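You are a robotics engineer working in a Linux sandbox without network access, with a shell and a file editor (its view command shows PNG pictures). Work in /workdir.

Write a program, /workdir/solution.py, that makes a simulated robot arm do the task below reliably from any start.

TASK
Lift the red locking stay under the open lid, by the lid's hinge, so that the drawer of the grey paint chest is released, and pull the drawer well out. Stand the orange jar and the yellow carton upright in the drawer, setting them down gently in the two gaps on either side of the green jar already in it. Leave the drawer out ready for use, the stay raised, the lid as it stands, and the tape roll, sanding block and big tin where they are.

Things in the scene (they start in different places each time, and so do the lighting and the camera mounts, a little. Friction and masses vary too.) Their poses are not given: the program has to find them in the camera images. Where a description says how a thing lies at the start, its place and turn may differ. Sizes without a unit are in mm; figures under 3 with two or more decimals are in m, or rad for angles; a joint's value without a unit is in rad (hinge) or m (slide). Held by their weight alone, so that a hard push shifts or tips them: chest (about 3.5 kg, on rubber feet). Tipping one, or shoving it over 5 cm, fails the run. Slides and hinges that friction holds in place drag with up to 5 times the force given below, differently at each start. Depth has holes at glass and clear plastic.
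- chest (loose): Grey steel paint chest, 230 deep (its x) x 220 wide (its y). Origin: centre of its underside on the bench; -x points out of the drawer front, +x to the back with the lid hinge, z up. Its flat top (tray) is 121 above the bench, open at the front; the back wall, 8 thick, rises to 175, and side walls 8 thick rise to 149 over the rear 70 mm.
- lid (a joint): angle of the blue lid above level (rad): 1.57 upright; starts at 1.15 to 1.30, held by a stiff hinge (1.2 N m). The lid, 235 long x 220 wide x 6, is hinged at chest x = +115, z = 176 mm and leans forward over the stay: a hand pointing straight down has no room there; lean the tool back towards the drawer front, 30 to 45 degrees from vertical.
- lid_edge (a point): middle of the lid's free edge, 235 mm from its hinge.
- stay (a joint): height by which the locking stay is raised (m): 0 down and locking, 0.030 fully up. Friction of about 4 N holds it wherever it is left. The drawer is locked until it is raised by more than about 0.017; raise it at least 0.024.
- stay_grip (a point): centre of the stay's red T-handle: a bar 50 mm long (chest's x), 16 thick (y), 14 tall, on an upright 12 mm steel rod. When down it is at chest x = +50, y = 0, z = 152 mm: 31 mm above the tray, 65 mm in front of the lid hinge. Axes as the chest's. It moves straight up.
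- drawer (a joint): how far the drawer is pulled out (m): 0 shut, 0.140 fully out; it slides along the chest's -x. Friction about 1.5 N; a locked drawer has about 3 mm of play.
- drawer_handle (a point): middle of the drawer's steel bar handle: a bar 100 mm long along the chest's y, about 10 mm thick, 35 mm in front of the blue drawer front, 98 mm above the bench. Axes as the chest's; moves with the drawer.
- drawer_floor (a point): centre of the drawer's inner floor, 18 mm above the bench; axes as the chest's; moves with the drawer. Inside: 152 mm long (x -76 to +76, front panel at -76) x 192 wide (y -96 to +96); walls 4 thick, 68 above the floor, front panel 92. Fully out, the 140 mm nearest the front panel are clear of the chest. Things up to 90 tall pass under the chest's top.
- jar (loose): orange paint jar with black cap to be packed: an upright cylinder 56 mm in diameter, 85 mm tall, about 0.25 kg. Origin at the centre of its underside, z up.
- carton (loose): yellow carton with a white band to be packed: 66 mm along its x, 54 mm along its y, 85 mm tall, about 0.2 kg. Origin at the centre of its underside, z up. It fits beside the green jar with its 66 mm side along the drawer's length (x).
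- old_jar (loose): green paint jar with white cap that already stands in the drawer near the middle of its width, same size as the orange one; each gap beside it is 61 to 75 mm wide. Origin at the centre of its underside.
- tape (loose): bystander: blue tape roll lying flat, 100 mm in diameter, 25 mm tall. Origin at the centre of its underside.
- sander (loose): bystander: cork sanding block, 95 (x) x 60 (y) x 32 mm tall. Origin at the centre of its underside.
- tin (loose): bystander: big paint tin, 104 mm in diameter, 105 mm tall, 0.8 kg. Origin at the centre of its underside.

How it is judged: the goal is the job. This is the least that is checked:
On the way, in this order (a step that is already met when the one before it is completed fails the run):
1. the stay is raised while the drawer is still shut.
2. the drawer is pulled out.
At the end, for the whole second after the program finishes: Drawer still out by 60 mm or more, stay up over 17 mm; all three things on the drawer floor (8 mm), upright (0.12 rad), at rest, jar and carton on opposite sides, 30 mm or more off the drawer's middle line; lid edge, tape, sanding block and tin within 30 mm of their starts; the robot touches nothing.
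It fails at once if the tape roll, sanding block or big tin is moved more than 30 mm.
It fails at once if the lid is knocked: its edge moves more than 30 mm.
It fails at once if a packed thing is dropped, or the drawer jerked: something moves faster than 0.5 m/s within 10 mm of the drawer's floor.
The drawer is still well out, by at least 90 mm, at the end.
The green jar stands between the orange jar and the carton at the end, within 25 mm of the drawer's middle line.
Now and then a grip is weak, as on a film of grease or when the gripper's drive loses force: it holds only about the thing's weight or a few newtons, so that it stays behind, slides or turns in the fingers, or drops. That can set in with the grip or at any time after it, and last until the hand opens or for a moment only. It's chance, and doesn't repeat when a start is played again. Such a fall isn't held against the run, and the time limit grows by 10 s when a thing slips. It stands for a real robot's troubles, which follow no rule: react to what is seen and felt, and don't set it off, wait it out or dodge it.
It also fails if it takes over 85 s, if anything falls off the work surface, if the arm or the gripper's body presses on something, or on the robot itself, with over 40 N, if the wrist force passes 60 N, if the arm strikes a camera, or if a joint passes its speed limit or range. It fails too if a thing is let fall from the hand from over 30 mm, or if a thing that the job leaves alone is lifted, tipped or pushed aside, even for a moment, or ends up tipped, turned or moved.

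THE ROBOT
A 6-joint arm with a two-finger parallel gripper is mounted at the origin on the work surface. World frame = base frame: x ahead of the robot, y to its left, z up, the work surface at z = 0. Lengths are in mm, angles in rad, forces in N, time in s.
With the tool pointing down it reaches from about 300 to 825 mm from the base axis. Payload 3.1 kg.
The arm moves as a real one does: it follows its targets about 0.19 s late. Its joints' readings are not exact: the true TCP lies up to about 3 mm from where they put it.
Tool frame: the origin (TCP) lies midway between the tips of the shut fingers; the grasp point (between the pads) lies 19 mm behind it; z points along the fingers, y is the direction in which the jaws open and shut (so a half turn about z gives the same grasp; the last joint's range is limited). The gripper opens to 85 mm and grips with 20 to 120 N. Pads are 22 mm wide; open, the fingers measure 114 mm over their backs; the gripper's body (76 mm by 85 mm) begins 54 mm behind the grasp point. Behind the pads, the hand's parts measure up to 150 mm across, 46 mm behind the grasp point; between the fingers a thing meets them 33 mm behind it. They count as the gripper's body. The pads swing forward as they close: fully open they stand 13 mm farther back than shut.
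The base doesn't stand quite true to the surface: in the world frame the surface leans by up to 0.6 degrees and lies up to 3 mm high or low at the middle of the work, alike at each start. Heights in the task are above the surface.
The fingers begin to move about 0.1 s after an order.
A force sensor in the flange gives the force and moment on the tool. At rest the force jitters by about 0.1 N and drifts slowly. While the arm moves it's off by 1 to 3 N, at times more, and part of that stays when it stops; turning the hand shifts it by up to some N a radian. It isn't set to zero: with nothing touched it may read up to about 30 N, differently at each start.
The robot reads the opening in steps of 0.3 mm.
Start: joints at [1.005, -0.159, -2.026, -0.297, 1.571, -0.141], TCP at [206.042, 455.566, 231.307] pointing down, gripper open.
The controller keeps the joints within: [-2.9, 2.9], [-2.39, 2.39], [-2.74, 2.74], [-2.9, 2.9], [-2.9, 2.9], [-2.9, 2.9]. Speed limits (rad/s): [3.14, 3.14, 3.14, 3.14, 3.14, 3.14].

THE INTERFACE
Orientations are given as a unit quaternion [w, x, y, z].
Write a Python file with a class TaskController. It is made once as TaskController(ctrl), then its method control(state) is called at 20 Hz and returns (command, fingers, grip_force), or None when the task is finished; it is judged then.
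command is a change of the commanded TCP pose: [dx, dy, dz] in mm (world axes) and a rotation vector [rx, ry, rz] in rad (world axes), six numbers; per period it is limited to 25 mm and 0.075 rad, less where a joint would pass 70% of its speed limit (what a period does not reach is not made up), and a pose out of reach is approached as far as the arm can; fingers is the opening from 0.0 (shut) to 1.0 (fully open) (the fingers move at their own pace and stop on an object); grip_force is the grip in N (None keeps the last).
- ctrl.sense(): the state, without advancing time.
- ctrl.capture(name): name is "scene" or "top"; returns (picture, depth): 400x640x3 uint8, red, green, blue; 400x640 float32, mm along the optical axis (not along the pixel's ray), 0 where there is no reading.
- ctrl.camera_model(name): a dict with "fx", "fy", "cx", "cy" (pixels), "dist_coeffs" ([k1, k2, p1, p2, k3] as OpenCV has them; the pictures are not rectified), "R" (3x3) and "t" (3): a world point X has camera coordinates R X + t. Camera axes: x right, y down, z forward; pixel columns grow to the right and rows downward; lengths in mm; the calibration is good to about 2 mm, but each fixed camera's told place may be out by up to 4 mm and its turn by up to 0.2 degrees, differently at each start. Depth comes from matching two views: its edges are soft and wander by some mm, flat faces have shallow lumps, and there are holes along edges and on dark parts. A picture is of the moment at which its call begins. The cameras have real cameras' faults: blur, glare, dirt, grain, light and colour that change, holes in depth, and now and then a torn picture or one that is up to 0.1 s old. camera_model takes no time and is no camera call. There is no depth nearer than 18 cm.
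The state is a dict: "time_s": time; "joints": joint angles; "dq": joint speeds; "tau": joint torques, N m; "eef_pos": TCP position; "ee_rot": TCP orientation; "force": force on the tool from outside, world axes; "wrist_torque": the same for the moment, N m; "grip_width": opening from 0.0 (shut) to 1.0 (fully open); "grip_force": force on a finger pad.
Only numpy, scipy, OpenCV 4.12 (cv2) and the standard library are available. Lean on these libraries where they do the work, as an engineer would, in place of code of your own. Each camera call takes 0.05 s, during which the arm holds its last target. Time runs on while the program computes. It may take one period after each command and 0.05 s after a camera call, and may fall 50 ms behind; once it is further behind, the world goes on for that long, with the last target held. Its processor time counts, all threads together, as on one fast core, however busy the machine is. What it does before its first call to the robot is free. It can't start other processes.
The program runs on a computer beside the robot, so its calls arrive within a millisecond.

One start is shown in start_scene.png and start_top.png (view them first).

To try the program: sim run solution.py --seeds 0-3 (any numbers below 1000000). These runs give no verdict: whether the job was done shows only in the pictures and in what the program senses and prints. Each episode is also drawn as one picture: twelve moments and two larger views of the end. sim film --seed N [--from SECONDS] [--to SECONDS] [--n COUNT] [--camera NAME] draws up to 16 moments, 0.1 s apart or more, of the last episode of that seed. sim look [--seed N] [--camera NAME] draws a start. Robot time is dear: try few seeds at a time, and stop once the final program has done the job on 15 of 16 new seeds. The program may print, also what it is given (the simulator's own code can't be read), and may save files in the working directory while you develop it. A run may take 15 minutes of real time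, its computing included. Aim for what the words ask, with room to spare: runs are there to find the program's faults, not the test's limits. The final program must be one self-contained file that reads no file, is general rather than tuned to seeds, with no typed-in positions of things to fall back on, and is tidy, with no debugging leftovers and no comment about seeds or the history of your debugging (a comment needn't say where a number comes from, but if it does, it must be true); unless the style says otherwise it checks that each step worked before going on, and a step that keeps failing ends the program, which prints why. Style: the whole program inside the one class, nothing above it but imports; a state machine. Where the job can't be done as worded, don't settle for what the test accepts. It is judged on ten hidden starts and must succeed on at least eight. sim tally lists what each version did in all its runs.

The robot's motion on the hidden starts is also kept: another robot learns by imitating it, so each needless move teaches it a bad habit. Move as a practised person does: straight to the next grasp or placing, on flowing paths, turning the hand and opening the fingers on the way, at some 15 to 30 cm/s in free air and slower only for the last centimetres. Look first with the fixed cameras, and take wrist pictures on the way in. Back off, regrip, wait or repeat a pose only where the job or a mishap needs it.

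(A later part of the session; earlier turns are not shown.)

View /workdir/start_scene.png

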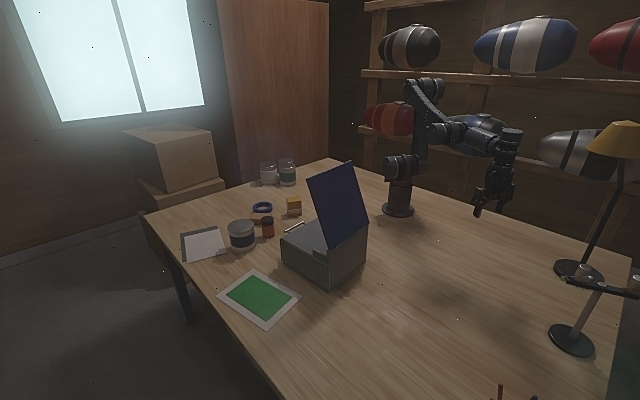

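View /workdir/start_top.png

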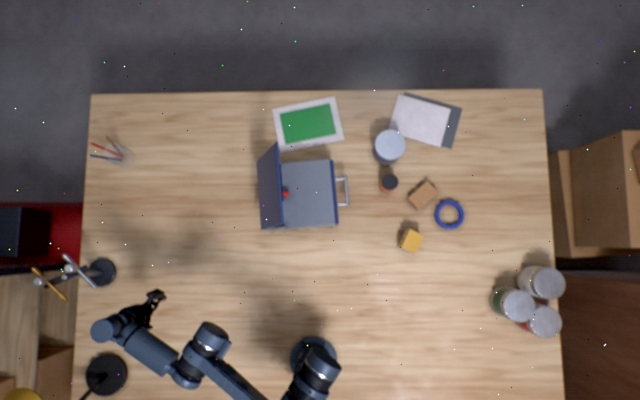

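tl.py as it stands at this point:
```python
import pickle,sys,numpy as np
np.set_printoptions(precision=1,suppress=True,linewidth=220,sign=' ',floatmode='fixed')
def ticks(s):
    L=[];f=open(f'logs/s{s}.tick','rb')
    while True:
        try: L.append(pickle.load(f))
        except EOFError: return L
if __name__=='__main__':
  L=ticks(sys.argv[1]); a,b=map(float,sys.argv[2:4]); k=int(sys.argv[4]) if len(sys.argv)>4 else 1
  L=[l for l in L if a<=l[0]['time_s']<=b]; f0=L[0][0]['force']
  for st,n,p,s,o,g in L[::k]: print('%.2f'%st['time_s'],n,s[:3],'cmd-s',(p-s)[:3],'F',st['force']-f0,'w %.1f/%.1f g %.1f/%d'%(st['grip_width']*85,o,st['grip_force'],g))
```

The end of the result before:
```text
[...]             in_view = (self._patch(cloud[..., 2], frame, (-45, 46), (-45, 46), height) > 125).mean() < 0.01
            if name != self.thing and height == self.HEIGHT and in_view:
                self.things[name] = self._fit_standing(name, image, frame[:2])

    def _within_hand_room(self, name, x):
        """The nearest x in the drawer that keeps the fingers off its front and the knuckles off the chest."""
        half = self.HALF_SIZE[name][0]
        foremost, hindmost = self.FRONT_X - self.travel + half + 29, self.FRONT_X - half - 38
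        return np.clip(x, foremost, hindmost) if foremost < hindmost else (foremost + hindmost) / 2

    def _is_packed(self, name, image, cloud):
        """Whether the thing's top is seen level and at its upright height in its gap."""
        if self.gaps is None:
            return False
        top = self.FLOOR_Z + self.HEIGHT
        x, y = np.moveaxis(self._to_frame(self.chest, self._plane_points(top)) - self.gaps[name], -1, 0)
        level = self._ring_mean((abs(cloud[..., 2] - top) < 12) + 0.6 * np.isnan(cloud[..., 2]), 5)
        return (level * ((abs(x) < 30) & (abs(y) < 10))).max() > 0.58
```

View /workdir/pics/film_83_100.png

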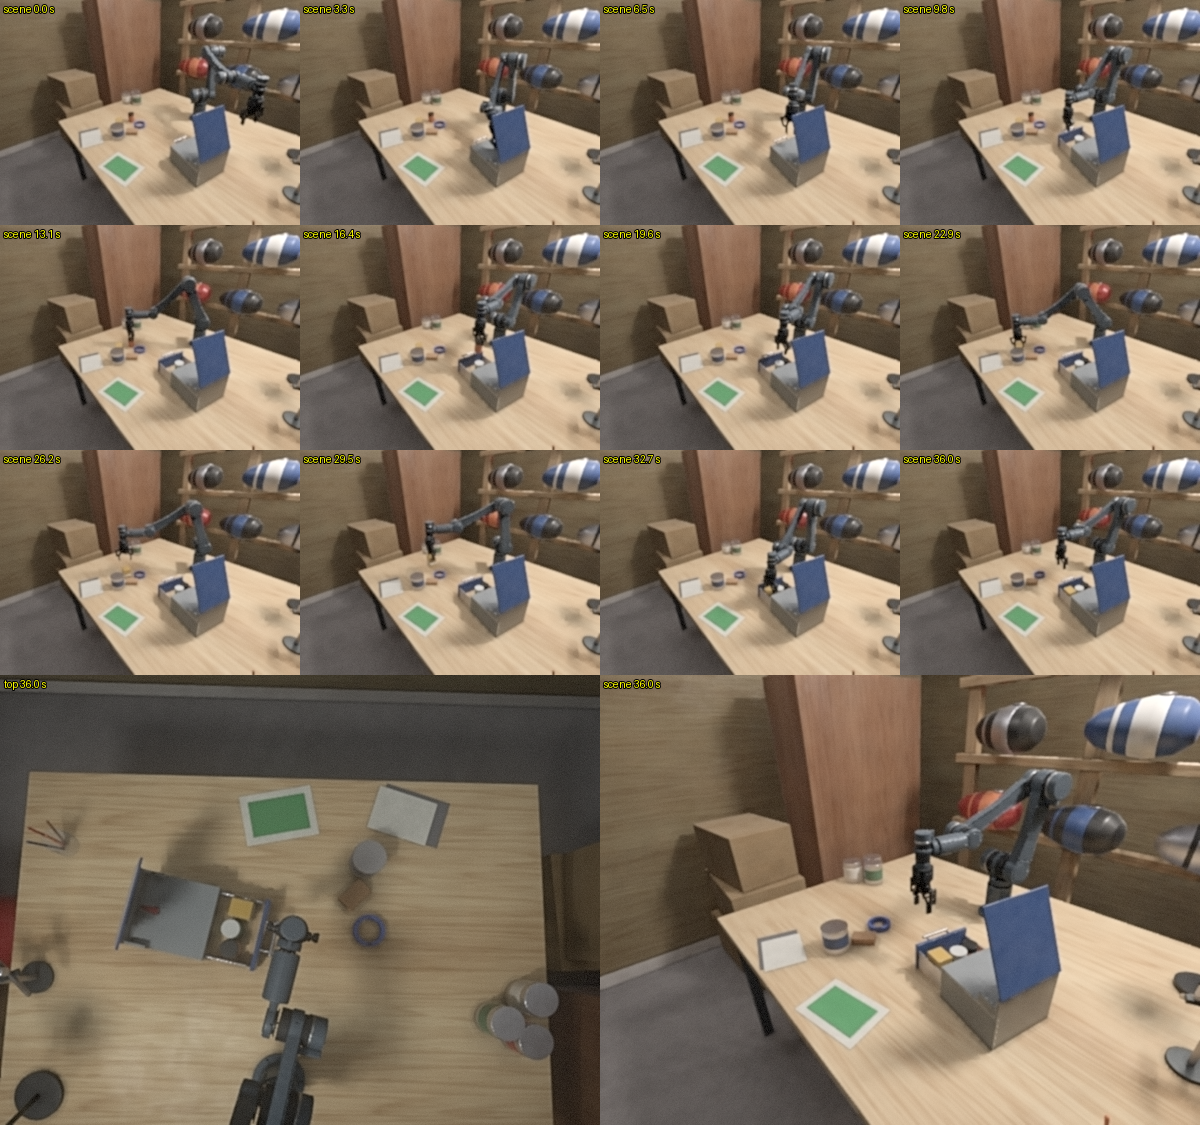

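```bash
cd /workdir && sed -n 286,570p solution.py
```

```bash
cd /workdir && sed -n 570,845p solution.py
```

```bash
cd /workdir && python3 tl.py 102 3.5 6.1
```

```text
        if outcome != "down":
            return self._not_set_down(outcome)
        yield from self._open(opening)
        self.things[name] = np.r_[self._sensed()[:2] - self.shift, self.chest[2]], self.HALF_SIZE[name], self.HEIGHT
        return self._next_job()

    def _stand_up(self):
        """Turns a toppled thing a quarter turn about the jaws' axis and sets it down."""
        name, opening = self.thing, self.grasp[2]
        spot = self._free_spot(self.pose[3], self.pose[4] - np.sign(self.pose[4]) * np.pi / 2)
        if spot is None:
            return self._give_up(f"there is no free spot for the {name}")
        outcome = yield from self._set_down(self._route(spot, 0, 25, [150, self.CARRY_Z]), spot, 120, 22)
        if outcome != "down":
            return self._not_set_down(outcome)
        yield from self._open(opening)
        return "inspect"

    def _not_set_down(self, outcome):
        if outcome == "lost":
            return self._retry(f"the {self.thing} slipped from the hand", "inspect")
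        return self._give_up(f"the {self.thing} met something above its spot on the bench")

    def _inspect(self):
        """Clears the top camera's view and finds the thing last handled, or at the end both."""
        names = [self.thing] if self.things else list(self.HALF_SIZE)
        place = self.last_touch if self.things else self._drawer_middle()
        top = max(self.CARRY_Z, self.pose[2] + 20) if self.things else 190
        self.grip = 20.0
        for reach in (None, 330.0, 620.0):
            yield from self._move(self._route(self._viewpoint(place, top, reach), self.opening, 0, [top], False))
            yield from self._settle(6.0)
            image, cloud = self._look()
            packed = [name for name in names if self._is_packed(name, image, cloud)]
            found = {}
            for name in names:
                if name not in packed:
                    found[name] = self._find_standing(name, image, cloud) or (yield from self._find_at_rest(name))
            if None not in found.values():
                break
        else:
            return self._give_up(f"the {' or the '.join(found)} is neither on the bench nor upright in the drawer")
        for name in packed:
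            self.things.pop(name, None)
        self.things.update(found)
        if not self.things and len(packed) == len(self.HALF_SIZE):
            print("Done: the jar and the carton stand in the drawer.")
            return None
        return self._next_job()

    # ------------------------------------------------------------------ planning

    def _next_job(self):
        """Chooses the next state and, for a pick, the thing, the grasp and what follows it."""
        if not self.things:
            return "inspect"
        names = list(self.things)
        if not self.travel:
            limit = min(self.FULL_TRAVEL, self._drawer_room(self.clutter))
            if limit < self.LEAST_TRAVEL:
                return self._give_up("something that must be left alone is in the drawer's way")
            travels = np.linspace(limit, min(limit, self.ROOMY_TRAVEL), 3)
            self.wanted_travel = min(travels, key=lambda t: sum(self._hinders(name, t, False) for name in names))
            names = [name for name in names if self._hinders(name, self.wanted_travel, True)]
            if not names:
                return "pull_drawer"

        # The farther thing goes first, which leaves the camera a clear view into the drawer.
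        names.sort(key=lambda name: -np.linalg.norm(self.things[name][0][:2] - self.chest[:2]))
        options = [(name, purpose) for purpose in ("pack", "set_aside") for name in names
                   if self.travel or purpose != "pack"]
        best = None
        for name, purpose in options:
            others = [other for other in self.things if other != name]
            gap, grasp = self._best_grasp(name, self._obstacles(self.travel, others), purpose == "set_aside")
            if best is None or gap > best[0] + 2:
                best = gap, name, grasp, purpose
            if gap >= self.SAFE_GAP:
                break
        gap, self.thing, self.grasp, self.purpose = best
        if gap <= 0:
            return self._give_up(f"there is no room to grip the {self.thing}")
        self.picks += 1
        if self.picks > 3 * self.MAX_TRIES:
            return self._give_up(f"the {self.thing} is still not packed after many grasps")
        if self.things[self.thing][2] < self.HEIGHT:
            self.purpose = "stand_up"
        return "pick"

    def _drawer_room(self, points):
        """How far the drawer can come out before it, its handle or the hand nears one of the points."""
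        x, y = self._to_frame(self.chest, points[:, :2]).T
        high = points[:, 2] > 75
        front = np.select([high & (abs(y) < 22), high & (abs(y) < 56), abs(y) < 114],
                          [self.BAR_X - 30, self.BAR_X - 5, self.PANEL_X], np.inf)
        return np.min((front - x)[x < self.FRONT_X], initial=np.inf) - 7

    def _hinders(self, name, travel, any_side):
        """Whether the thing would be struck by the drawer, or be too hemmed in to grip with it out."""
        return (self._drawer_room(self._outline(*self.things[name])) < travel
                or self._best_grasp(name, self._obstacles(travel, []), any_side)[0] < self.SAFE_GAP)

    def _best_grasp(self, name, obstacles, any_side):
        """Returns the clearance and (pose, size gripped, opening) of a roomy grasp with little turning."""
        frame, half, height = self.things[name]
        centre, packing_yaw = frame[:2] + self.shift, self.chest[2] - np.pi / 2
        grasps = []
        if height < self.HEIGHT:
            # Near its top end, leaning less where that would fold the wrist in towards the base.
            axis = self._turn(frame[2])[:, 0]
            lean = np.pi / 4 + 0.4 * axis @ centre / np.linalg.norm(centre)
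            yaw = self._hand_yaw(frame[2], centre, self.pose[3])
            pose = self._at(centre + 27 * axis, height / 2 + 6, yaw, -lean * np.cos(yaw - frame[2]))
            grasps.append((pose, 2 * half[1]))
        else:
            if name == "jar":
                sides = [(packing_yaw + turn, 2 * half[0]) for turn in np.radians(np.arange(-90, 90, 15))]
            else:
                sides = [(frame[2] - np.pi / 2, 2 * half[0])] + [(frame[2], 2 * half[1])] * any_side
            grasps += [(self._at(centre, self.GRIP_Z, self._hand_yaw(yaw, centre, packing_yaw)), size)
                       for yaw, size in sides]
        options = []
        for pose, size in grasps:
            for spare, cost in ((22, 0.0), (14, 3.0)):
                opening = min(size + spare, self.FULL_OPEN)
                gap = self._clearance(pose, opening, obstacles)
                cost += 2 * abs(pose[3] - packing_yaw) + 6 * (size < 2 * half[0])
                merit = min(gap, 14) + 20 * (gap >= self.SAFE_GAP) - cost
                options.append((merit, gap, (pose, size, opening)))
        return max(options, key=lambda option: option[0])[1:]

    @staticmethod
    def _hand_yaw(yaw, xy, wanted):
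        """Of the half turns that give the same grasp, the one nearest to wanted that the last joint allows."""
        straight = np.arctan2(xy[1], xy[0]) - 0.14
        turns = yaw + np.pi * np.arange(-3, 4)
        return min(turns[abs(turns - straight) < 2.55], key=lambda turn: abs(turn - wanted))

    def _free_spot(self, yaw, lean):
        """The nearest hand pose that stands the held thing clear of everything, the open drawer included."""
        obstacles = self._obstacles(self.FULL_TRAVEL, [name for name in self.things if name != self.thing])
        spots = self.pose[:2] + 15.0 * np.mgrid[-20:21, -20:21].reshape(2, -1).T
        radius = np.hypot(*spots.T)
        spots = spots[(radius > 400) & (radius < 650) & (spots[:, 0] > 280)]
        detour = np.hypot(*(spots - self.pose[:2]).T) + 0.5 * np.hypot(*(spots - self._drawer_middle()).T)
        for xy in spots[np.argsort(detour)]:
            if np.hypot(*(obstacles[:, :2] - xy).T).min() < 62 or self._to_frame(self.chest, xy)[0] > self.PANEL_X:
                continue
            spot = self._at(xy, self.GRIP_Z, self._hand_yaw(yaw, xy, yaw), lean)
            regrip = self._at(xy, self.GRIP_Z, self.chest[2] - np.pi / 2)
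            if min(self._clearance(pose, self.FULL_OPEN, obstacles) for pose in (spot, regrip)) > 16:
                return spot
        return None

    def _viewpoint(self, xy, height=CARRY_Z, reach=None):
        """A pose with the whole arm to the right of xy, from where it hides nothing near xy."""
        radius = np.linalg.norm(xy)
        bearing = np.arctan2(xy[1], xy[0]) - 175 / radius
        place = self._turn(bearing)[:, 0] * (reach or np.clip(radius - 30, 380, 620))
        return self._at(place, height, self._hand_yaw(self.pose[3], place, self.pose[3]))

    def _drawer_middle(self):
        return self._from_frame(self.chest, (self.FRONT_X - self.travel / 2, 0)) + self.shift

    def _outline(self, frame, half, height):
        """Points on the rim of a thing's top; equal half sizes mean a round thing."""
        angles = np.linspace(0, 2 * np.pi, int(4 * sum(half) / 5), endpoint=False)
        rim = np.c_[np.cos(angles), np.sin(angles)]
        if half[0] != half[1]:
            rim = np.clip(rim * np.sqrt(2), -1, 1)
        return np.c_[self._from_frame(frame, rim * half), np.full(len(rim), height)]

    def _obstacles(self, travel, names):
        """Points, in the robot's frame, on the clutter, the named things and the chest with its drawer so far out."""
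        parts = [self.clutter] + [self._outline(*self.things[name]) for name in names]
        for front, back, half_width, height in ((self.FRONT_X, 115, 110, self.TRAY_Z),
                                                (self.FRONT_X - travel, self.FRONT_X, 100, 86),
                                                (self.PANEL_X - travel, self.FRONT_X - travel, 109, 110),
                                                (self.BAR_X - 5 - travel, self.PANEL_X - travel, 50, 103)):
            frame = np.r_[self._from_frame(self.chest, ((front + back) / 2, 0)), self.chest[2]]
            parts.append(self._outline(frame, ((back - front) / 2, half_width), height))
        tops = np.vstack(parts)
        points = np.vstack([tops[tops[:, 2] > drop] - drop * self.UP for drop in (0, 25, 50, 75)])
        points[:, :2] += self.shift
        points[:, 2] += self._bench(points[:, :2])
        return points

    def _clearance(self, pose, opening, obstacles, loaded=False):
        """Distance, up to 40, from the obstacles to a model of the hand made of boxes about the tool axis."""
        near = obstacles[(abs(obstacles[:, :2] - pose[:2]) < 110 + 150 * abs(pose[4])).all(1)]
        x, y, z = ((near - pose[:3]) @ self._tcp(pose)[1].as_matrix()).T
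        jaw, swing = opening / 2, 13 * (opening / self.FULL_OPEN) ** 2
        boxes = [(12, jaw + 15, 21 - swing), (14, jaw + 21, -12 - swing), (16, jaw + 27, -19 - swing),
                 (19, jaw + 33, -26 - swing), (40, 45, -52)]    # half x, half y, how far ahead it reaches
        if loaded:
            boxes.append((33, jaw, self.GRIP_Z + 10))
        return min(np.linalg.norm(np.maximum([abs(x) - half_x, abs(y) - half_y, z - end], 0), axis=0).min(initial=40)
                   for half_x, half_y, end in boxes)

    def _route(self, goal, opening, straight, heights, loaded=None):
        """Legs up and over to above the goal, as low and as rounded as the obstacles allow.

        The last `straight` mm down to the goal stay vertical; with none the route ends at the goal.
        """
        loaded = opening == 0 if loaded is None else loaded
        obstacles = self._obstacles(self.travel, [name for name in self.things if name != self.thing])
        rise = 10 if loaded else 48

        def legs(height, first, second):
            up = self._at_height(self.pose, height)
            if self.way_out or self.pose[2] > max(up[2] - 25, self.HOVER_Z):
                out = self.way_out
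            else:
                out = [self._leg(up, self.opening, blend=np.clip(up[2] - self.pose[2] - rise, 1, first))]
            over = self._at_height(goal, height)
            return out + [self._leg(over, opening, blend=np.clip(over[2] - goal[2] - straight, 1, second))]

        def clearance(route):
            points = self._path(route + [self._leg(goal, opening)] * (straight > 0))[0]
            along = np.r_[0, np.cumsum(np.linalg.norm(np.diff(points[:, :5], axis=0), axis=1))]
            points = points[np.searchsorted(along, np.linspace(0, along[-1], 36) * 0.9999)]
            aside = np.minimum(*(np.hypot(*(points[:, :2] - end[:2]).T) for end in (self.pose, goal))) > 1
            return min((self._clearance(p[:5] / self.PATH_SCALE, self.held_width if loaded else p[5], obstacles, loaded)
                        for p in points[aside]), default=40)

        blends = ((110, 110), (55, 110), (110, 30), (55, 30), (28, 110), (28, 30))
        routes = [legs(height, *blend) for height in heights for blend in blends]
        route = next((route for route in routes if clearance(route) >= 12), routes[-1])
        self.way_out = []
        return route

    # ------------------------------------------------------------------ frames and poses

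    @staticmethod
    def _turn(angle):
        cos, sin = np.cos(angle), np.sin(angle)
        return np.array([[cos, -sin], [sin, cos]])

    def _to_frame(self, frame, xy):
        return (xy - frame[:2]) @ self._turn(frame[2])

    def _from_frame(self, frame, xy):
        return np.asarray(xy) @ self._turn(frame[2]).T + frame[:2]

    def _chest_axis(self, index):
        return np.r_[self._turn(self.chest[2])[:, index], 0]

    def _bench(self, xy):
        """World z of the bench, which is taken to cross zero in the middle of the arm's reach."""
        return (xy - [500.0, 0.0]) @ self.slope

    def _at(self, xy, height, yaw, lean=0.0):
        return np.r_[xy, self._bench(xy) + height, yaw, lean]

    def _at_chest(self, x, y, height, yaw, lean=0.0):
        return self._at(self._from_frame(self.chest, (x, y)) + self.shift, height, self.chest[2] + yaw, lean)

    def _at_height(self, pose, height):
        return self._at(pose[:2], height, *pose[3:])

    @staticmethod
    def _raised(pose, distance):
        return pose + [0, 0, distance, 0, 0]

    def _backed(self, pose, distance):
        return pose - np.r_[self._tcp(pose)[1].apply([0, 0, distance]), 0, 0]

    def _tcp(self, pose):
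        turn = Rotation.from_euler("ZYX", [pose[3], -pose[4], np.pi])
        return pose[:3] + turn.apply([0, 0, self.TCP_AHEAD]), turn

    # ------------------------------------------------------------------ touch

    def _sensed(self):
        axes = Rotation.from_quat(self.state["ee_rot"], scalar_first=True).as_matrix()
        return np.r_[self.state["eef_pos"] - self.TCP_AHEAD * axes[:, 2],
                     np.arctan2(axes[0, 1], -axes[1, 1]), np.arctan2(axes[2, 0], -axes[2, 2])]

    def _width(self):
        return self.state["grip_width"] * self.FULL_OPEN

    def _force(self):
        return np.mean(self.forces[-3:], axis=0)

    @staticmethod
```

```text
    @staticmethod
    def _change(readings):
        """The newest reading less those of half a second ago, which takes out the sensor's offset."""
        return readings[-1] - np.median(readings[:7], axis=0)

    def _lost(self):
        return self._width() < self.held_width - 7

    def _contact_side(self):
        """A level vector from the tool axis towards where the held thing's underside is being pressed up."""
        force, moment = self._change(self.forces), 1000 * self._change(self.moments)
        return np.array([-moment[1], moment[0]]) - (self.FLANGE_BEHIND + self.GRIP_Z) * force[:2]

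    # ------------------------------------------------------------------ motion

    def _leg(self, pose, opening, speed=SPEED, blend=0.0):
        """A straight stretch up to the pose; blend is how far before it the path curves into the next leg."""
        return np.r_[pose * self.PATH_SCALE, opening], speed, blend

    def _path(self, legs):
        """Close-set points (scaled pose and opening) along the legs, and the speed limit at each."""
        corners = [self._leg(self.pose, self.opening)[0]] + [leg[0] for leg in legs]
        lengths = np.maximum(np.linalg.norm(np.diff(corners, axis=0)[:, :5], axis=1), 1e-6)
        points, limits = [corners[0]], [legs[0][1]]
        left = lengths[0]
        for i, (corner, speed, blend) in enumerate(legs):
            cut = 0.0
            if i + 1 < len(legs):
                cut = min(blend, left, lengths[i + 1] * blend / (blend + legs[i + 1][2] + 1e-9))
            entry = corner + (corners[i] - corner) * cut / lengths[i]
            piece = list(np.linspace(points[-1], entry, int((left - cut) / 1.5) + 3)[1:])
            if cut:
                leave = corner + (corners[i + 2] - corner) * cut / lengths[i + 1]
                u = np.linspace(0, 1, int(cut) + 3)[1:, None]
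                piece += list((1 - u) ** 2 * entry + 2 * u * (1 - u) * corner + u ** 2 * leave)
            points += piece
            limits += [speed] * len(piece)
            left = lengths[min(i + 1, len(legs) - 1)] - cut
        points, limits = np.array(points), np.array(limits, float)
        moving = np.r_[True, np.linalg.norm(np.diff(points[:, :5], axis=0), axis=1) > 1e-4]
        return points[moving], limits[moving]

    def _move(self, legs, stop=None, give_way=None):
        """Follows the legs with bounded acceleration. Returns True if stop() ended the move."""
        points, limits = self._path(legs)
        if len(points) < 3:
            return False
        steps = np.diff(points[:, :5], axis=0)
        lengths = np.linalg.norm(steps, axis=1)
        bends = np.linalg.norm(np.diff(steps / lengths[:, None], axis=0), axis=1) / lengths[1:]
        squares = np.r_[0, np.minimum(limits[1:-1] ** 2, 1.2 * self.ACCELERATION / (bends + 1e-9)), 0]
        ramp = 2 * self.ACCELERATION * np.r_[0, np.cumsum(lengths)]
        speeding_up = np.minimum.accumulate(squares - ramp) + ramp
        slowing_down = np.minimum.accumulate((squares + ramp)[::-1])[::-1] - ramp
        speeds = np.sqrt(np.maximum(np.minimum(speeding_up, slowing_down), 0))
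        times = np.r_[0, np.cumsum(2 * lengths / (speeds[1:] + speeds[:-1]))]
        offset = np.zeros(5)
        for time in np.linspace(0, times[-1], int(np.ceil(times[-1] / self.PERIOD)) + 1)[1:]:
            if stop and stop():
                return True
            if give_way:
                offset[:3] += give_way()
            point = np.array([np.interp(time, times, column) for column in points.T])
            self.pose, self.opening = point[:5] / self.PATH_SCALE + offset, point[5]
            yield
        return False

    def _halt(self):
        """Takes the target back to where the arm is, so that it stops pushing."""
        self.pose[:3] += np.clip(self._sensed()[:3] - self.pose[:3], -20, 20)

    @staticmethod
    def _wait(periods):
        for _ in range(periods):
            yield

    def _settle(self, tolerance, stop=None):
        """Lets the arm catch up with its target, less strictly sideways, where its joints have play.

        Returns True if stop() came first.
        """
        for _ in range(16):
            if stop and stop():
                return True
            if np.linalg.norm((self._sensed() - self.pose)[:3] * [0.5, 0.5, 1]) < tolerance:
                break
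            yield
        return False

    def _reach(self, legs):
        """Moves to a grasp. Returns True if the fingers met something on the way in."""
        goal = legs[-1][0][:5] / self.PATH_SCALE
        back = (self._backed(goal, 1) - goal)[:3]

        def met():
            return np.linalg.norm(self._sensed()[:3] - goal[:3]) < 55 and back @ self._change(self.forces) > 7

        blocked = (yield from self._move(legs, met)) or (yield from self._settle(2.2, met))
        if blocked:
            self._halt()
            yield
        return blocked

    def _carry(self, legs, tolerance=6.0):
        """Returns True if the held thing was lost on the way."""
        return (yield from self._move(legs, self._lost)) or (yield from self._settle(tolerance, self._lost))

    def _set_down(self, legs, seat, speed, beyond=13):
        """Carries the thing along the legs and lowers it by feel. Returns "down", "caught" or "lost"."""
        def pressed():
            return self._change(self.forces)[2] > 3.5

        def stop():
            offset = (self._sensed() - seat)[:3]
            return self._lost() or (np.hypot(*offset[:2]) < 8 and offset[2] < 112 and pressed())

        while True:
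            if (legs[-1][0] if legs else self.pose)[2] > seat[2] + 8:
                legs = legs + [self._leg(self._raised(seat, 6), 0, speed)]
            stopped = yield from self._move(legs + [self._leg(self._raised(seat, -beyond), 0, 18)], stop)
            if self._lost() and np.hypot(*(self.pose - seat)[:2]) > 8:
                return "lost"
            self._halt()
            yield from self._wait(2)
            if self._lost():
                return "lost"
            if not stopped or pressed():
                # A thing that has slid down in the fingers meets the ground early.
                return "down" if self._sensed()[2] < seat[2] + 30 else "caught"
            legs = []

    def _give_way(self, axis, free):
        """A small step along the axis that relieves the force along it."""
        force = axis @ (self.state["force"] - free)
        return axis * np.clip(0.02 * (force - np.clip(force, -3, 3)), -0.4, 0.4)

    def _slide(self, direction, stages, opening, far_enough, most_force, free, soft_axis=None):
        """Draws a slide through the stages (distance, speed) until far_enough(came, drags, pads) or a stop is felt.

        Returns whether one of these ended it, and the forces read on the pads.
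        """
        start = self._sensed()[:3]
        came, drags, pads = [0.0], [], [0.0]

        def done():
            came.append(direction @ (self._sensed()[:3] - start))
            pads.append(self.state["grip_force"])
            load = min(direction @ (free - force) for force in self.forces[-2:])
            step = came[-1] - came[-2]
            if came[-1] > 3 and step > 0.3:
                drags.append(load)
            if load > most_force or self._width() < 5:
                return True
            return len(drags) > 5 and (far_enough(came[-1], drags, pads)
                                       or (step < 2 and load > np.percentile(drags, 70) + 2.5))

        legs = [self._leg(self.pose + np.r_[far * direction, 0, 0], opening, speed) for far, speed in stages]
        give_way = None if soft_axis is None else lambda: self._give_way(soft_axis, free)
        ended = yield from self._move(legs, done, give_way)
        self._halt()
        yield
        return ended, pads

    def _close_centred(self, axis, free, size):
        """Closes gently on a fixed part. Returns how far along the jaws' axis it lay from where it was sought.

        The opening at which the first finger touches tells the offset, which the arm then makes up.
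        """
        sought, offset = self.pose[:3].copy(), 0.0
        self.opening = size + 18
        while self.opening > size - 12:
            self.opening -= 2.5
            before = self._width()
            yield
            push = axis @ (self.state["force"] - free)
            if abs(push) > 3 or self.state["grip_force"] > 2:
                gap = max((before + self._width()) / 2 - size, 0) / 2
                offset = axis @ (self._sensed()[:3] - sought) + np.sign(push) * gap
                break
        self.pose[:3] += offset * axis
        if abs(offset) > 3:
            self.opening = before
            yield from self._wait(4)
        yield from self._close()
        return offset

    def _close(self):
        self.opening = 0.0
        for _ in range(24):
            before = self._width()
            yield
            if abs(self._width() - before) < 0.4 and (self.state["grip_force"] > 0.5 or before < 2):
                return

    def _open(self, width):
        self.opening = width
        for _ in range(16):
            yield
            if self._width() > width - 3:
                return

    # ------------------------------------------------------------------ camera

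    def _pixel_rays(self):
        camera = self.camera
        matrix = np.array([[camera["fx"], 0, camera["cx"]], [0, camera["fy"], camera["cy"]], [0, 0, 1]])
        pixels = np.dstack(np.meshgrid(np.arange(640.0), np.arange(400.0)))
        flat = cv2.undistortPoints(pixels.reshape(-1, 1, 2), matrix, np.array(camera["dist_coeffs"]))
        return (np.dstack([flat.reshape(400, 640, 2), np.ones((400, 640))]) @ camera["R"]).astype(np.float32)

    def _project(self, frame, points):
        """Pixels of points given as x and y in the frame and height above the bench."""
        camera = self.camera
        xy = self._from_frame(frame, points[..., :2])
        world = np.concatenate([xy, points[..., 2:] + self._bench(xy)[..., None]], -1)
        matrix = np.array([[camera["fx"], 0, camera["cx"]], [0, camera["fy"], camera["cy"]], [0, 0, 1]])
        pixels, _ = cv2.projectPoints(world.reshape(-1, 3) @ camera["R"].T + camera["t"], np.zeros(3), np.zeros(3),
                                      matrix, np.array(camera["dist_coeffs"]))
        return pixels.reshape(xy.shape)

    def _plane_points(self, height):
        """x and y at which each pixel's ray passes the given height."""
        return self.eye[:2] + self.rays[..., :2] * ((height - self.eye[2]) / self.rays[..., 2:])

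    def _look(self, count=4):
        """Merges a few pictures. Returns colour, and x, y and height for each pixel (NaN without depth)."""
        pictures, depths = (np.array(part) for part in zip(*[self.ctrl.capture("top") for _ in range(count)]))
        image = (pictures.sum(0, dtype=np.float32) - pictures.max(0) - pictures.min(0)) / (count - 2)
        readings = (depths > 0).sum(0)
        depth = np.where(readings > 1, depths.sum(0) / np.maximum(readings, 1), np.nan).astype(np.float32)
        offsets = self.rays * depth[..., None]

        bench = (offsets[::4, ::4] + self.eye).reshape(-1, 3)
        bench = bench[(np.hypot(bench[:, 0], bench[:, 1]) < 850) & (bench[:, 0] > 150) & (abs(bench[:, 2]) < 25)]
        design = np.c_[bench[:, :2] - [500.0, 0.0], np.ones(len(bench))]
        flat = np.ones(len(bench), bool)
        for _ in range(3):
            plane = np.linalg.lstsq(design[flat], bench[flat, 2], rcond=None)[0]
            flat = abs(design @ plane - bench[:, 2]) < 7
        if self.slope is None:
            self.slope = plane[:2]

        # The depth's scale is less sure than the bench's height, so it is set by the bench.
        cloud = self.eye + offsets * self.eye[2] / (self.eye[2] - plane[2])
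        cloud[..., 2] -= self._bench(cloud[..., :2])
        return image, cloud

    def _fit(self, image, frame, model, reach, turn):
        """Moves the frame, by up to about reach and turn, so that the model's edges lie on colour edges.

        model(eye) lists the edges' end points, given the camera's place in the frame.
        Returns the frame and a score.
        """
        frame, span = np.array(frame, float), np.array([reach, reach, turn], float)
        offsets, ticks = np.arange(-8, 8.1, 0.25), np.linspace(-1, 1, 11)
        trials = np.stack(np.meshgrid(ticks, ticks, ticks if turn else [0]), -1).reshape(-1, 3)
        channels = np.array([[0.2, 0.2, 0.2], [0.7, 0, -0.7], [-0.5, 1, -0.5]])    # hue counts more than shade
        for _ in range(3):
            edges = np.array(model(self._to_frame(frame, self.eye[:2])), float)
            ends = self._project(frame, edges)
            along = ends[:, 1] - ends[:, 0]
            length = np.hypot(*along.T)
            normal = along[:, ::-1] * [1, -1] / length[:, None]
            motion = np.array([((self._project(frame + step, edges) - ends).mean(1) * normal).sum(1)
                               for step in np.diag(span)]).T
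            samples = (ends[:, 0, None, None] + along[:, None, None] * np.linspace(0.1, 0.9, 7)[:, None, None]
                       + normal[:, None, None] * offsets[:, None]).astype(np.float32)
            profiles = cv2.remap(image, samples.reshape(-1, len(offsets), 2), None, cv2.INTER_CUBIC)
            profiles = profiles.reshape(len(edges), 7, -1, 3).mean(1) @ channels.T
            contrast = np.linalg.norm(ndimage.gaussian_filter1d(profiles, 1.6, axis=1, order=1), axis=2)
            contrast *= length[:, None] / np.sqrt(contrast.max(1, keepdims=True) + 1e-3)
            scores = sum(np.interp(moved, offsets, row) for moved, row in zip(motion @ trials.T, contrast))
            frame += trials[np.argmax(scores)] * span
            span /= 3.5
        return frame, scores.max() / length.sum()
```

```text
3.52 raise_stay [ 535.9  154.9  170.1] cmd-s [ -0.7  17.4 -14.7] F [ 0.0  0.0  0.0] w 39.7/38.2 g 0.0/20
3.58 raise_stay [ 536.3  157.5  166.7] cmd-s [ -1.0  15.3 -12.1] F [ 0.2  0.0  0.4] w 39.2/38.0 g 0.0/20
3.62 raise_stay [ 536.5  159.9  163.6] cmd-s [-1.2 13.0 -9.0] F [ 0.6 -0.4  0.4] w 38.6/38.0 g 0.0/20
3.67 raise_stay [ 536.7  162.3  161.3] cmd-s [-1.4 10.5 -6.7] F [ 0.1  0.1  0.6] w 38.3/38.0 g 0.0/20
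3.73 raise_stay [ 536.6  164.7  159.4] cmd-s [-1.3  8.2 -4.7] F [ 0.2  0.3  0.4] w 38.0/38.0 g 0.0/20
3.77 raise_stay [ 536.4  166.6  157.9] cmd-s [-1.1  6.3 -3.2] F [ 0.4  0.0  0.4] w 38.0/38.0 g 0.0/20
3.83 raise_stay [ 536.3  168.1  156.9] cmd-s [-1.0  4.7 -2.3] F [ 0.3 -0.2  0.4] w 38.0/38.0 g 0.0/20
3.88 raise_stay [ 536.1  169.3  156.2] cmd-s [-0.8  3.5 -1.6] F [ 0.5 -0.4  0.5] w 38.0/38.0 g 0.0/20
3.92 raise_stay [ 535.9  170.3  155.8] cmd-s [-0.6  2.6 -1.1] F [ 0.6  0.0  0.6] w 38.0/31.0 g 0.0/20
3.98 raise_stay [ 535.8  171.0  155.4] cmd-s [-0.5  1.9 -0.8] F [ 0.7  0.1  0.3] w 38.0/28.5 g 0.0/20
4.03 raise_stay [ 535.6  171.5  155.2] cmd-s [-0.3  1.3 -0.6] F [ 0.6 -0.3  0.3] w 38.0/26.0 g 0.0/20
4.08 raise_stay [ 535.5  172.0  155.0] cmd-s [-0.2  0.9 -0.4] F [ 0.2 -0.3  0.4] w 32.3/23.5 g 0.0/20
4.12 raise_stay [ 535.5  172.3  154.9] cmd-s [-0.1  0.6 -0.3] F [ 0.2 -0.0  0.4] w 28.8/21.0 g 0.0/20
4.17 raise_stay [ 535.4  172.5  154.8] cmd-s [-0.1  0.4 -0.2] F [ 0.4 -0.2  0.6] w 26.1/18.5 g 0.0/20
4.22 raise_stay [ 535.2  172.6  154.8] cmd-s [-4.7  0.7 -0.1] F [-6.2 -2.6  4.3] w 23.7/26.1 g 2.9/20
4.28 raise_stay [ 534.7  172.9  154.7] cmd-s [-4.2  0.3 -0.1] F [-23.6  -9.4  16.8] w 21.4/26.1 g 11.6/20
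4.33 raise_stay [ 534.3  173.5  154.4] cmd-s [-3.8 -0.2  0.2] F [-13.1  -5.0  12.7] w 18.7/26.1 g 7.2/20
4.38 raise_stay [ 532.9  173.6  152.5] cmd-s [-2.4 -0.3  2.2] F [ 0.5  0.2 -0.1] w 24.6/26.1 g 0.0/20
4.42 raise_stay [ 531.7  173.6  151.4] cmd-s [-1.2 -0.3  3.3] F [ 0.8 -0.5  0.2] w 26.1/0.0 g 0.0/20
4.47 raise_stay [ 531.1  173.7  151.4] cmd-s [-0.5 -0.4  3.3] F [ 0.8 -0.2  0.3] w 26.1/0.0 g 0.0/20
4.53 raise_stay [ 530.8  173.6  152.0] cmd-s [-0.3 -0.3  2.7] F [ 0.8 -0.5  0.1] w 26.1/0.0 g 0.0/20
4.58 raise_stay [ 530.6  173.7  152.5] cmd-s [-0.1 -0.4  2.2] F [ 0.5  0.1  0.2] w 20.2/0.0 g 0.0/20
4.62 raise_stay [ 531.4  173.1  153.7] cmd-s [-0.9  0.2  1.0] F [10.6  4.6 -3.7] w 15.4/0.0 g 24.7/20
4.67 raise_stay [ 531.3  173.3  153.7] cmd-s [-0.5 -0.0  1.9] F [13.9  2.5 -5.1] w 15.4/0.0 g 25.0/60
4.72 raise_stay [ 531.3  173.2  153.8] cmd-s [-0.4  0.0  3.4] F [12.3  2.1 -5.2] w 14.8/0.0 g 62.5/60
4.78 raise_stay [ 531.3  173.2  153.9] cmd-s [-0.2  0.1  6.1] F [12.9  3.1 -5.6] w 14.8/0.0 g 62.4/60
4.83 raise_stay [ 531.3  173.2  154.2] cmd-s [-0.1  0.1  8.5] F [12.4  3.5 -6.2] w 14.8/0.0 g 62.3/60
4.88 raise_stay [ 531.3  173.2  155.0] cmd-s [  0.1   0.0  10.4] F [11.7  3.2 -5.7] w 14.8/0.0 g 62.4/60
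4.92 raise_stay [ 531.2  173.2  156.2] cmd-s [  0.5   0.0  11.9] F [16.4  3.7 -5.8] w 14.8/0.0 g 62.3/60
4.97 raise_stay [ 530.7  173.1  157.6] cmd-s [  1.2   0.0  13.3] F [16.9  3.0 -5.4] w 14.8/0.0 g 62.3/60
5.03 raise_stay [ 530.1  173.1  158.7] cmd-s [  2.0   0.1  14.9] F [14.8  2.2 -6.5] w 14.8/0.0 g 62.4/60
5.08 raise_stay [ 530.1  173.1  160.8] cmd-s [  2.3   0.1  15.5] F [13.5  1.7 -6.4] w 14.8/0.0 g 62.4/60
5.12 raise_stay [ 530.1  173.1  163.2] cmd-s [  2.4   0.0  15.9] F [12.9  1.7 -6.1] w 14.8/0.0 g 62.5/60
5.17 raise_stay [ 530.1  173.1  165.5] cmd-s [  2.6   0.0  16.2] F [11.7  1.9 -6.2] w 14.8/0.0 g 62.5/60
5.22 raise_stay [ 530.2  173.1  167.9] cmd-s [ 2.7 -0.0 15.5] F [11.0  1.2 -6.1] w 14.8/0.0 g 62.5/60
5.28 raise_stay [ 530.2  173.1  170.3] cmd-s [ 2.8 -0.0 14.0] F [ 9.6  1.6 -6.2] w 14.8/0.0 g 62.5/60
5.33 raise_stay [ 530.2  173.1  172.7] cmd-s [ 2.8 -0.1 12.2] F [ 8.5  1.0 -6.3] w 14.8/0.0 g 62.5/60
5.38 raise_stay [ 530.3  173.1  174.8] cmd-s [ 2.9 -0.1 10.8] F [ 7.6  1.4 -6.0] w 14.8/0.0 g 62.6/60
5.42 raise_stay [ 530.3  173.1  176.4] cmd-s [ 2.9 -0.1  9.7] F [ 7.1  1.3 -5.4] w 14.8/0.0 g 62.6/60
5.47 raise_stay [ 530.3  173.1  177.6] cmd-s [ 3.0 -0.1  9.1] F [ 6.3  1.3 -5.7] w 14.8/0.0 g 62.6/60
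5.53 raise_stay [ 530.3  173.2  178.6] cmd-s [ 3.0 -0.1  8.8] F [ 6.4  1.0 -5.7] w 14.8/0.0 g 62.6/60
5.58 raise_stay [ 530.3  173.2  179.3] cmd-s [ 3.0 -0.1  8.6] F [ 5.7  1.0 -5.6] w 14.8/0.0 g 62.6/60
5.62 raise_stay [ 530.3  173.2  180.0] cmd-s [ 3.1 -0.1  8.5] F [ 5.5  0.7 -5.6] w 14.8/0.0 g 62.6/60
5.67 raise_stay [ 530.3  173.2  180.6] cmd-s [ 0.0  0.0  0.0] F [ 5.1  0.9 -5.3] w 14.8/0.0 g 62.6/60
5.72 raise_stay [ 530.4  173.2  181.2] cmd-s [-0.0 -0.0 -0.6] F [ 5.0  0.8 -5.5] w 14.8/40.0 g 62.6/60
5.78 raise_stay [ 530.4  173.2  181.6] cmd-s [-0.1 -0.0 -1.0] F [ 3.0  0.2 -4.7] w 14.8/40.0 g 62.8/60
5.83 raise_stay [ 530.4  173.2  181.6] cmd-s [-0.1 -0.0 -1.0] F [ 2.5  0.4 -4.2] w 14.8/40.0 g 62.9/60
5.88 raise_stay [ 531.1  173.4  182.7] cmd-s [-0.7 -0.2 -2.1] F [-0.1  0.5  0.4] w 20.8/40.0 g 0.0/60
5.92 raise_stay [ 532.2  173.3  184.3] cmd-s [-1.8 -0.1 -3.7] F [ 0.7 -0.6  1.5] w 28.2/40.0 g 0.0/60
5.97 raise_stay [ 532.1  173.3  184.0] cmd-s [-1.7 -0.1 -3.4] F [ 0.3 -0.3 -0.3] w 35.6/40.0 g 0.0/60
6.03 pull_drawer [ 532.0  173.3  184.0] cmd-s [-1.7 -0.7 -2.6] F [ 0.0 -0.2  0.0] w 39.7/40.0 g 0.0/40
6.08 pull_drawer [ 531.7  173.3  183.6] cmd-s [-1.5 -1.7 -0.9] F [ 0.2 -0.0 -0.2] w 40.0/40.0 g 0.0/40
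```

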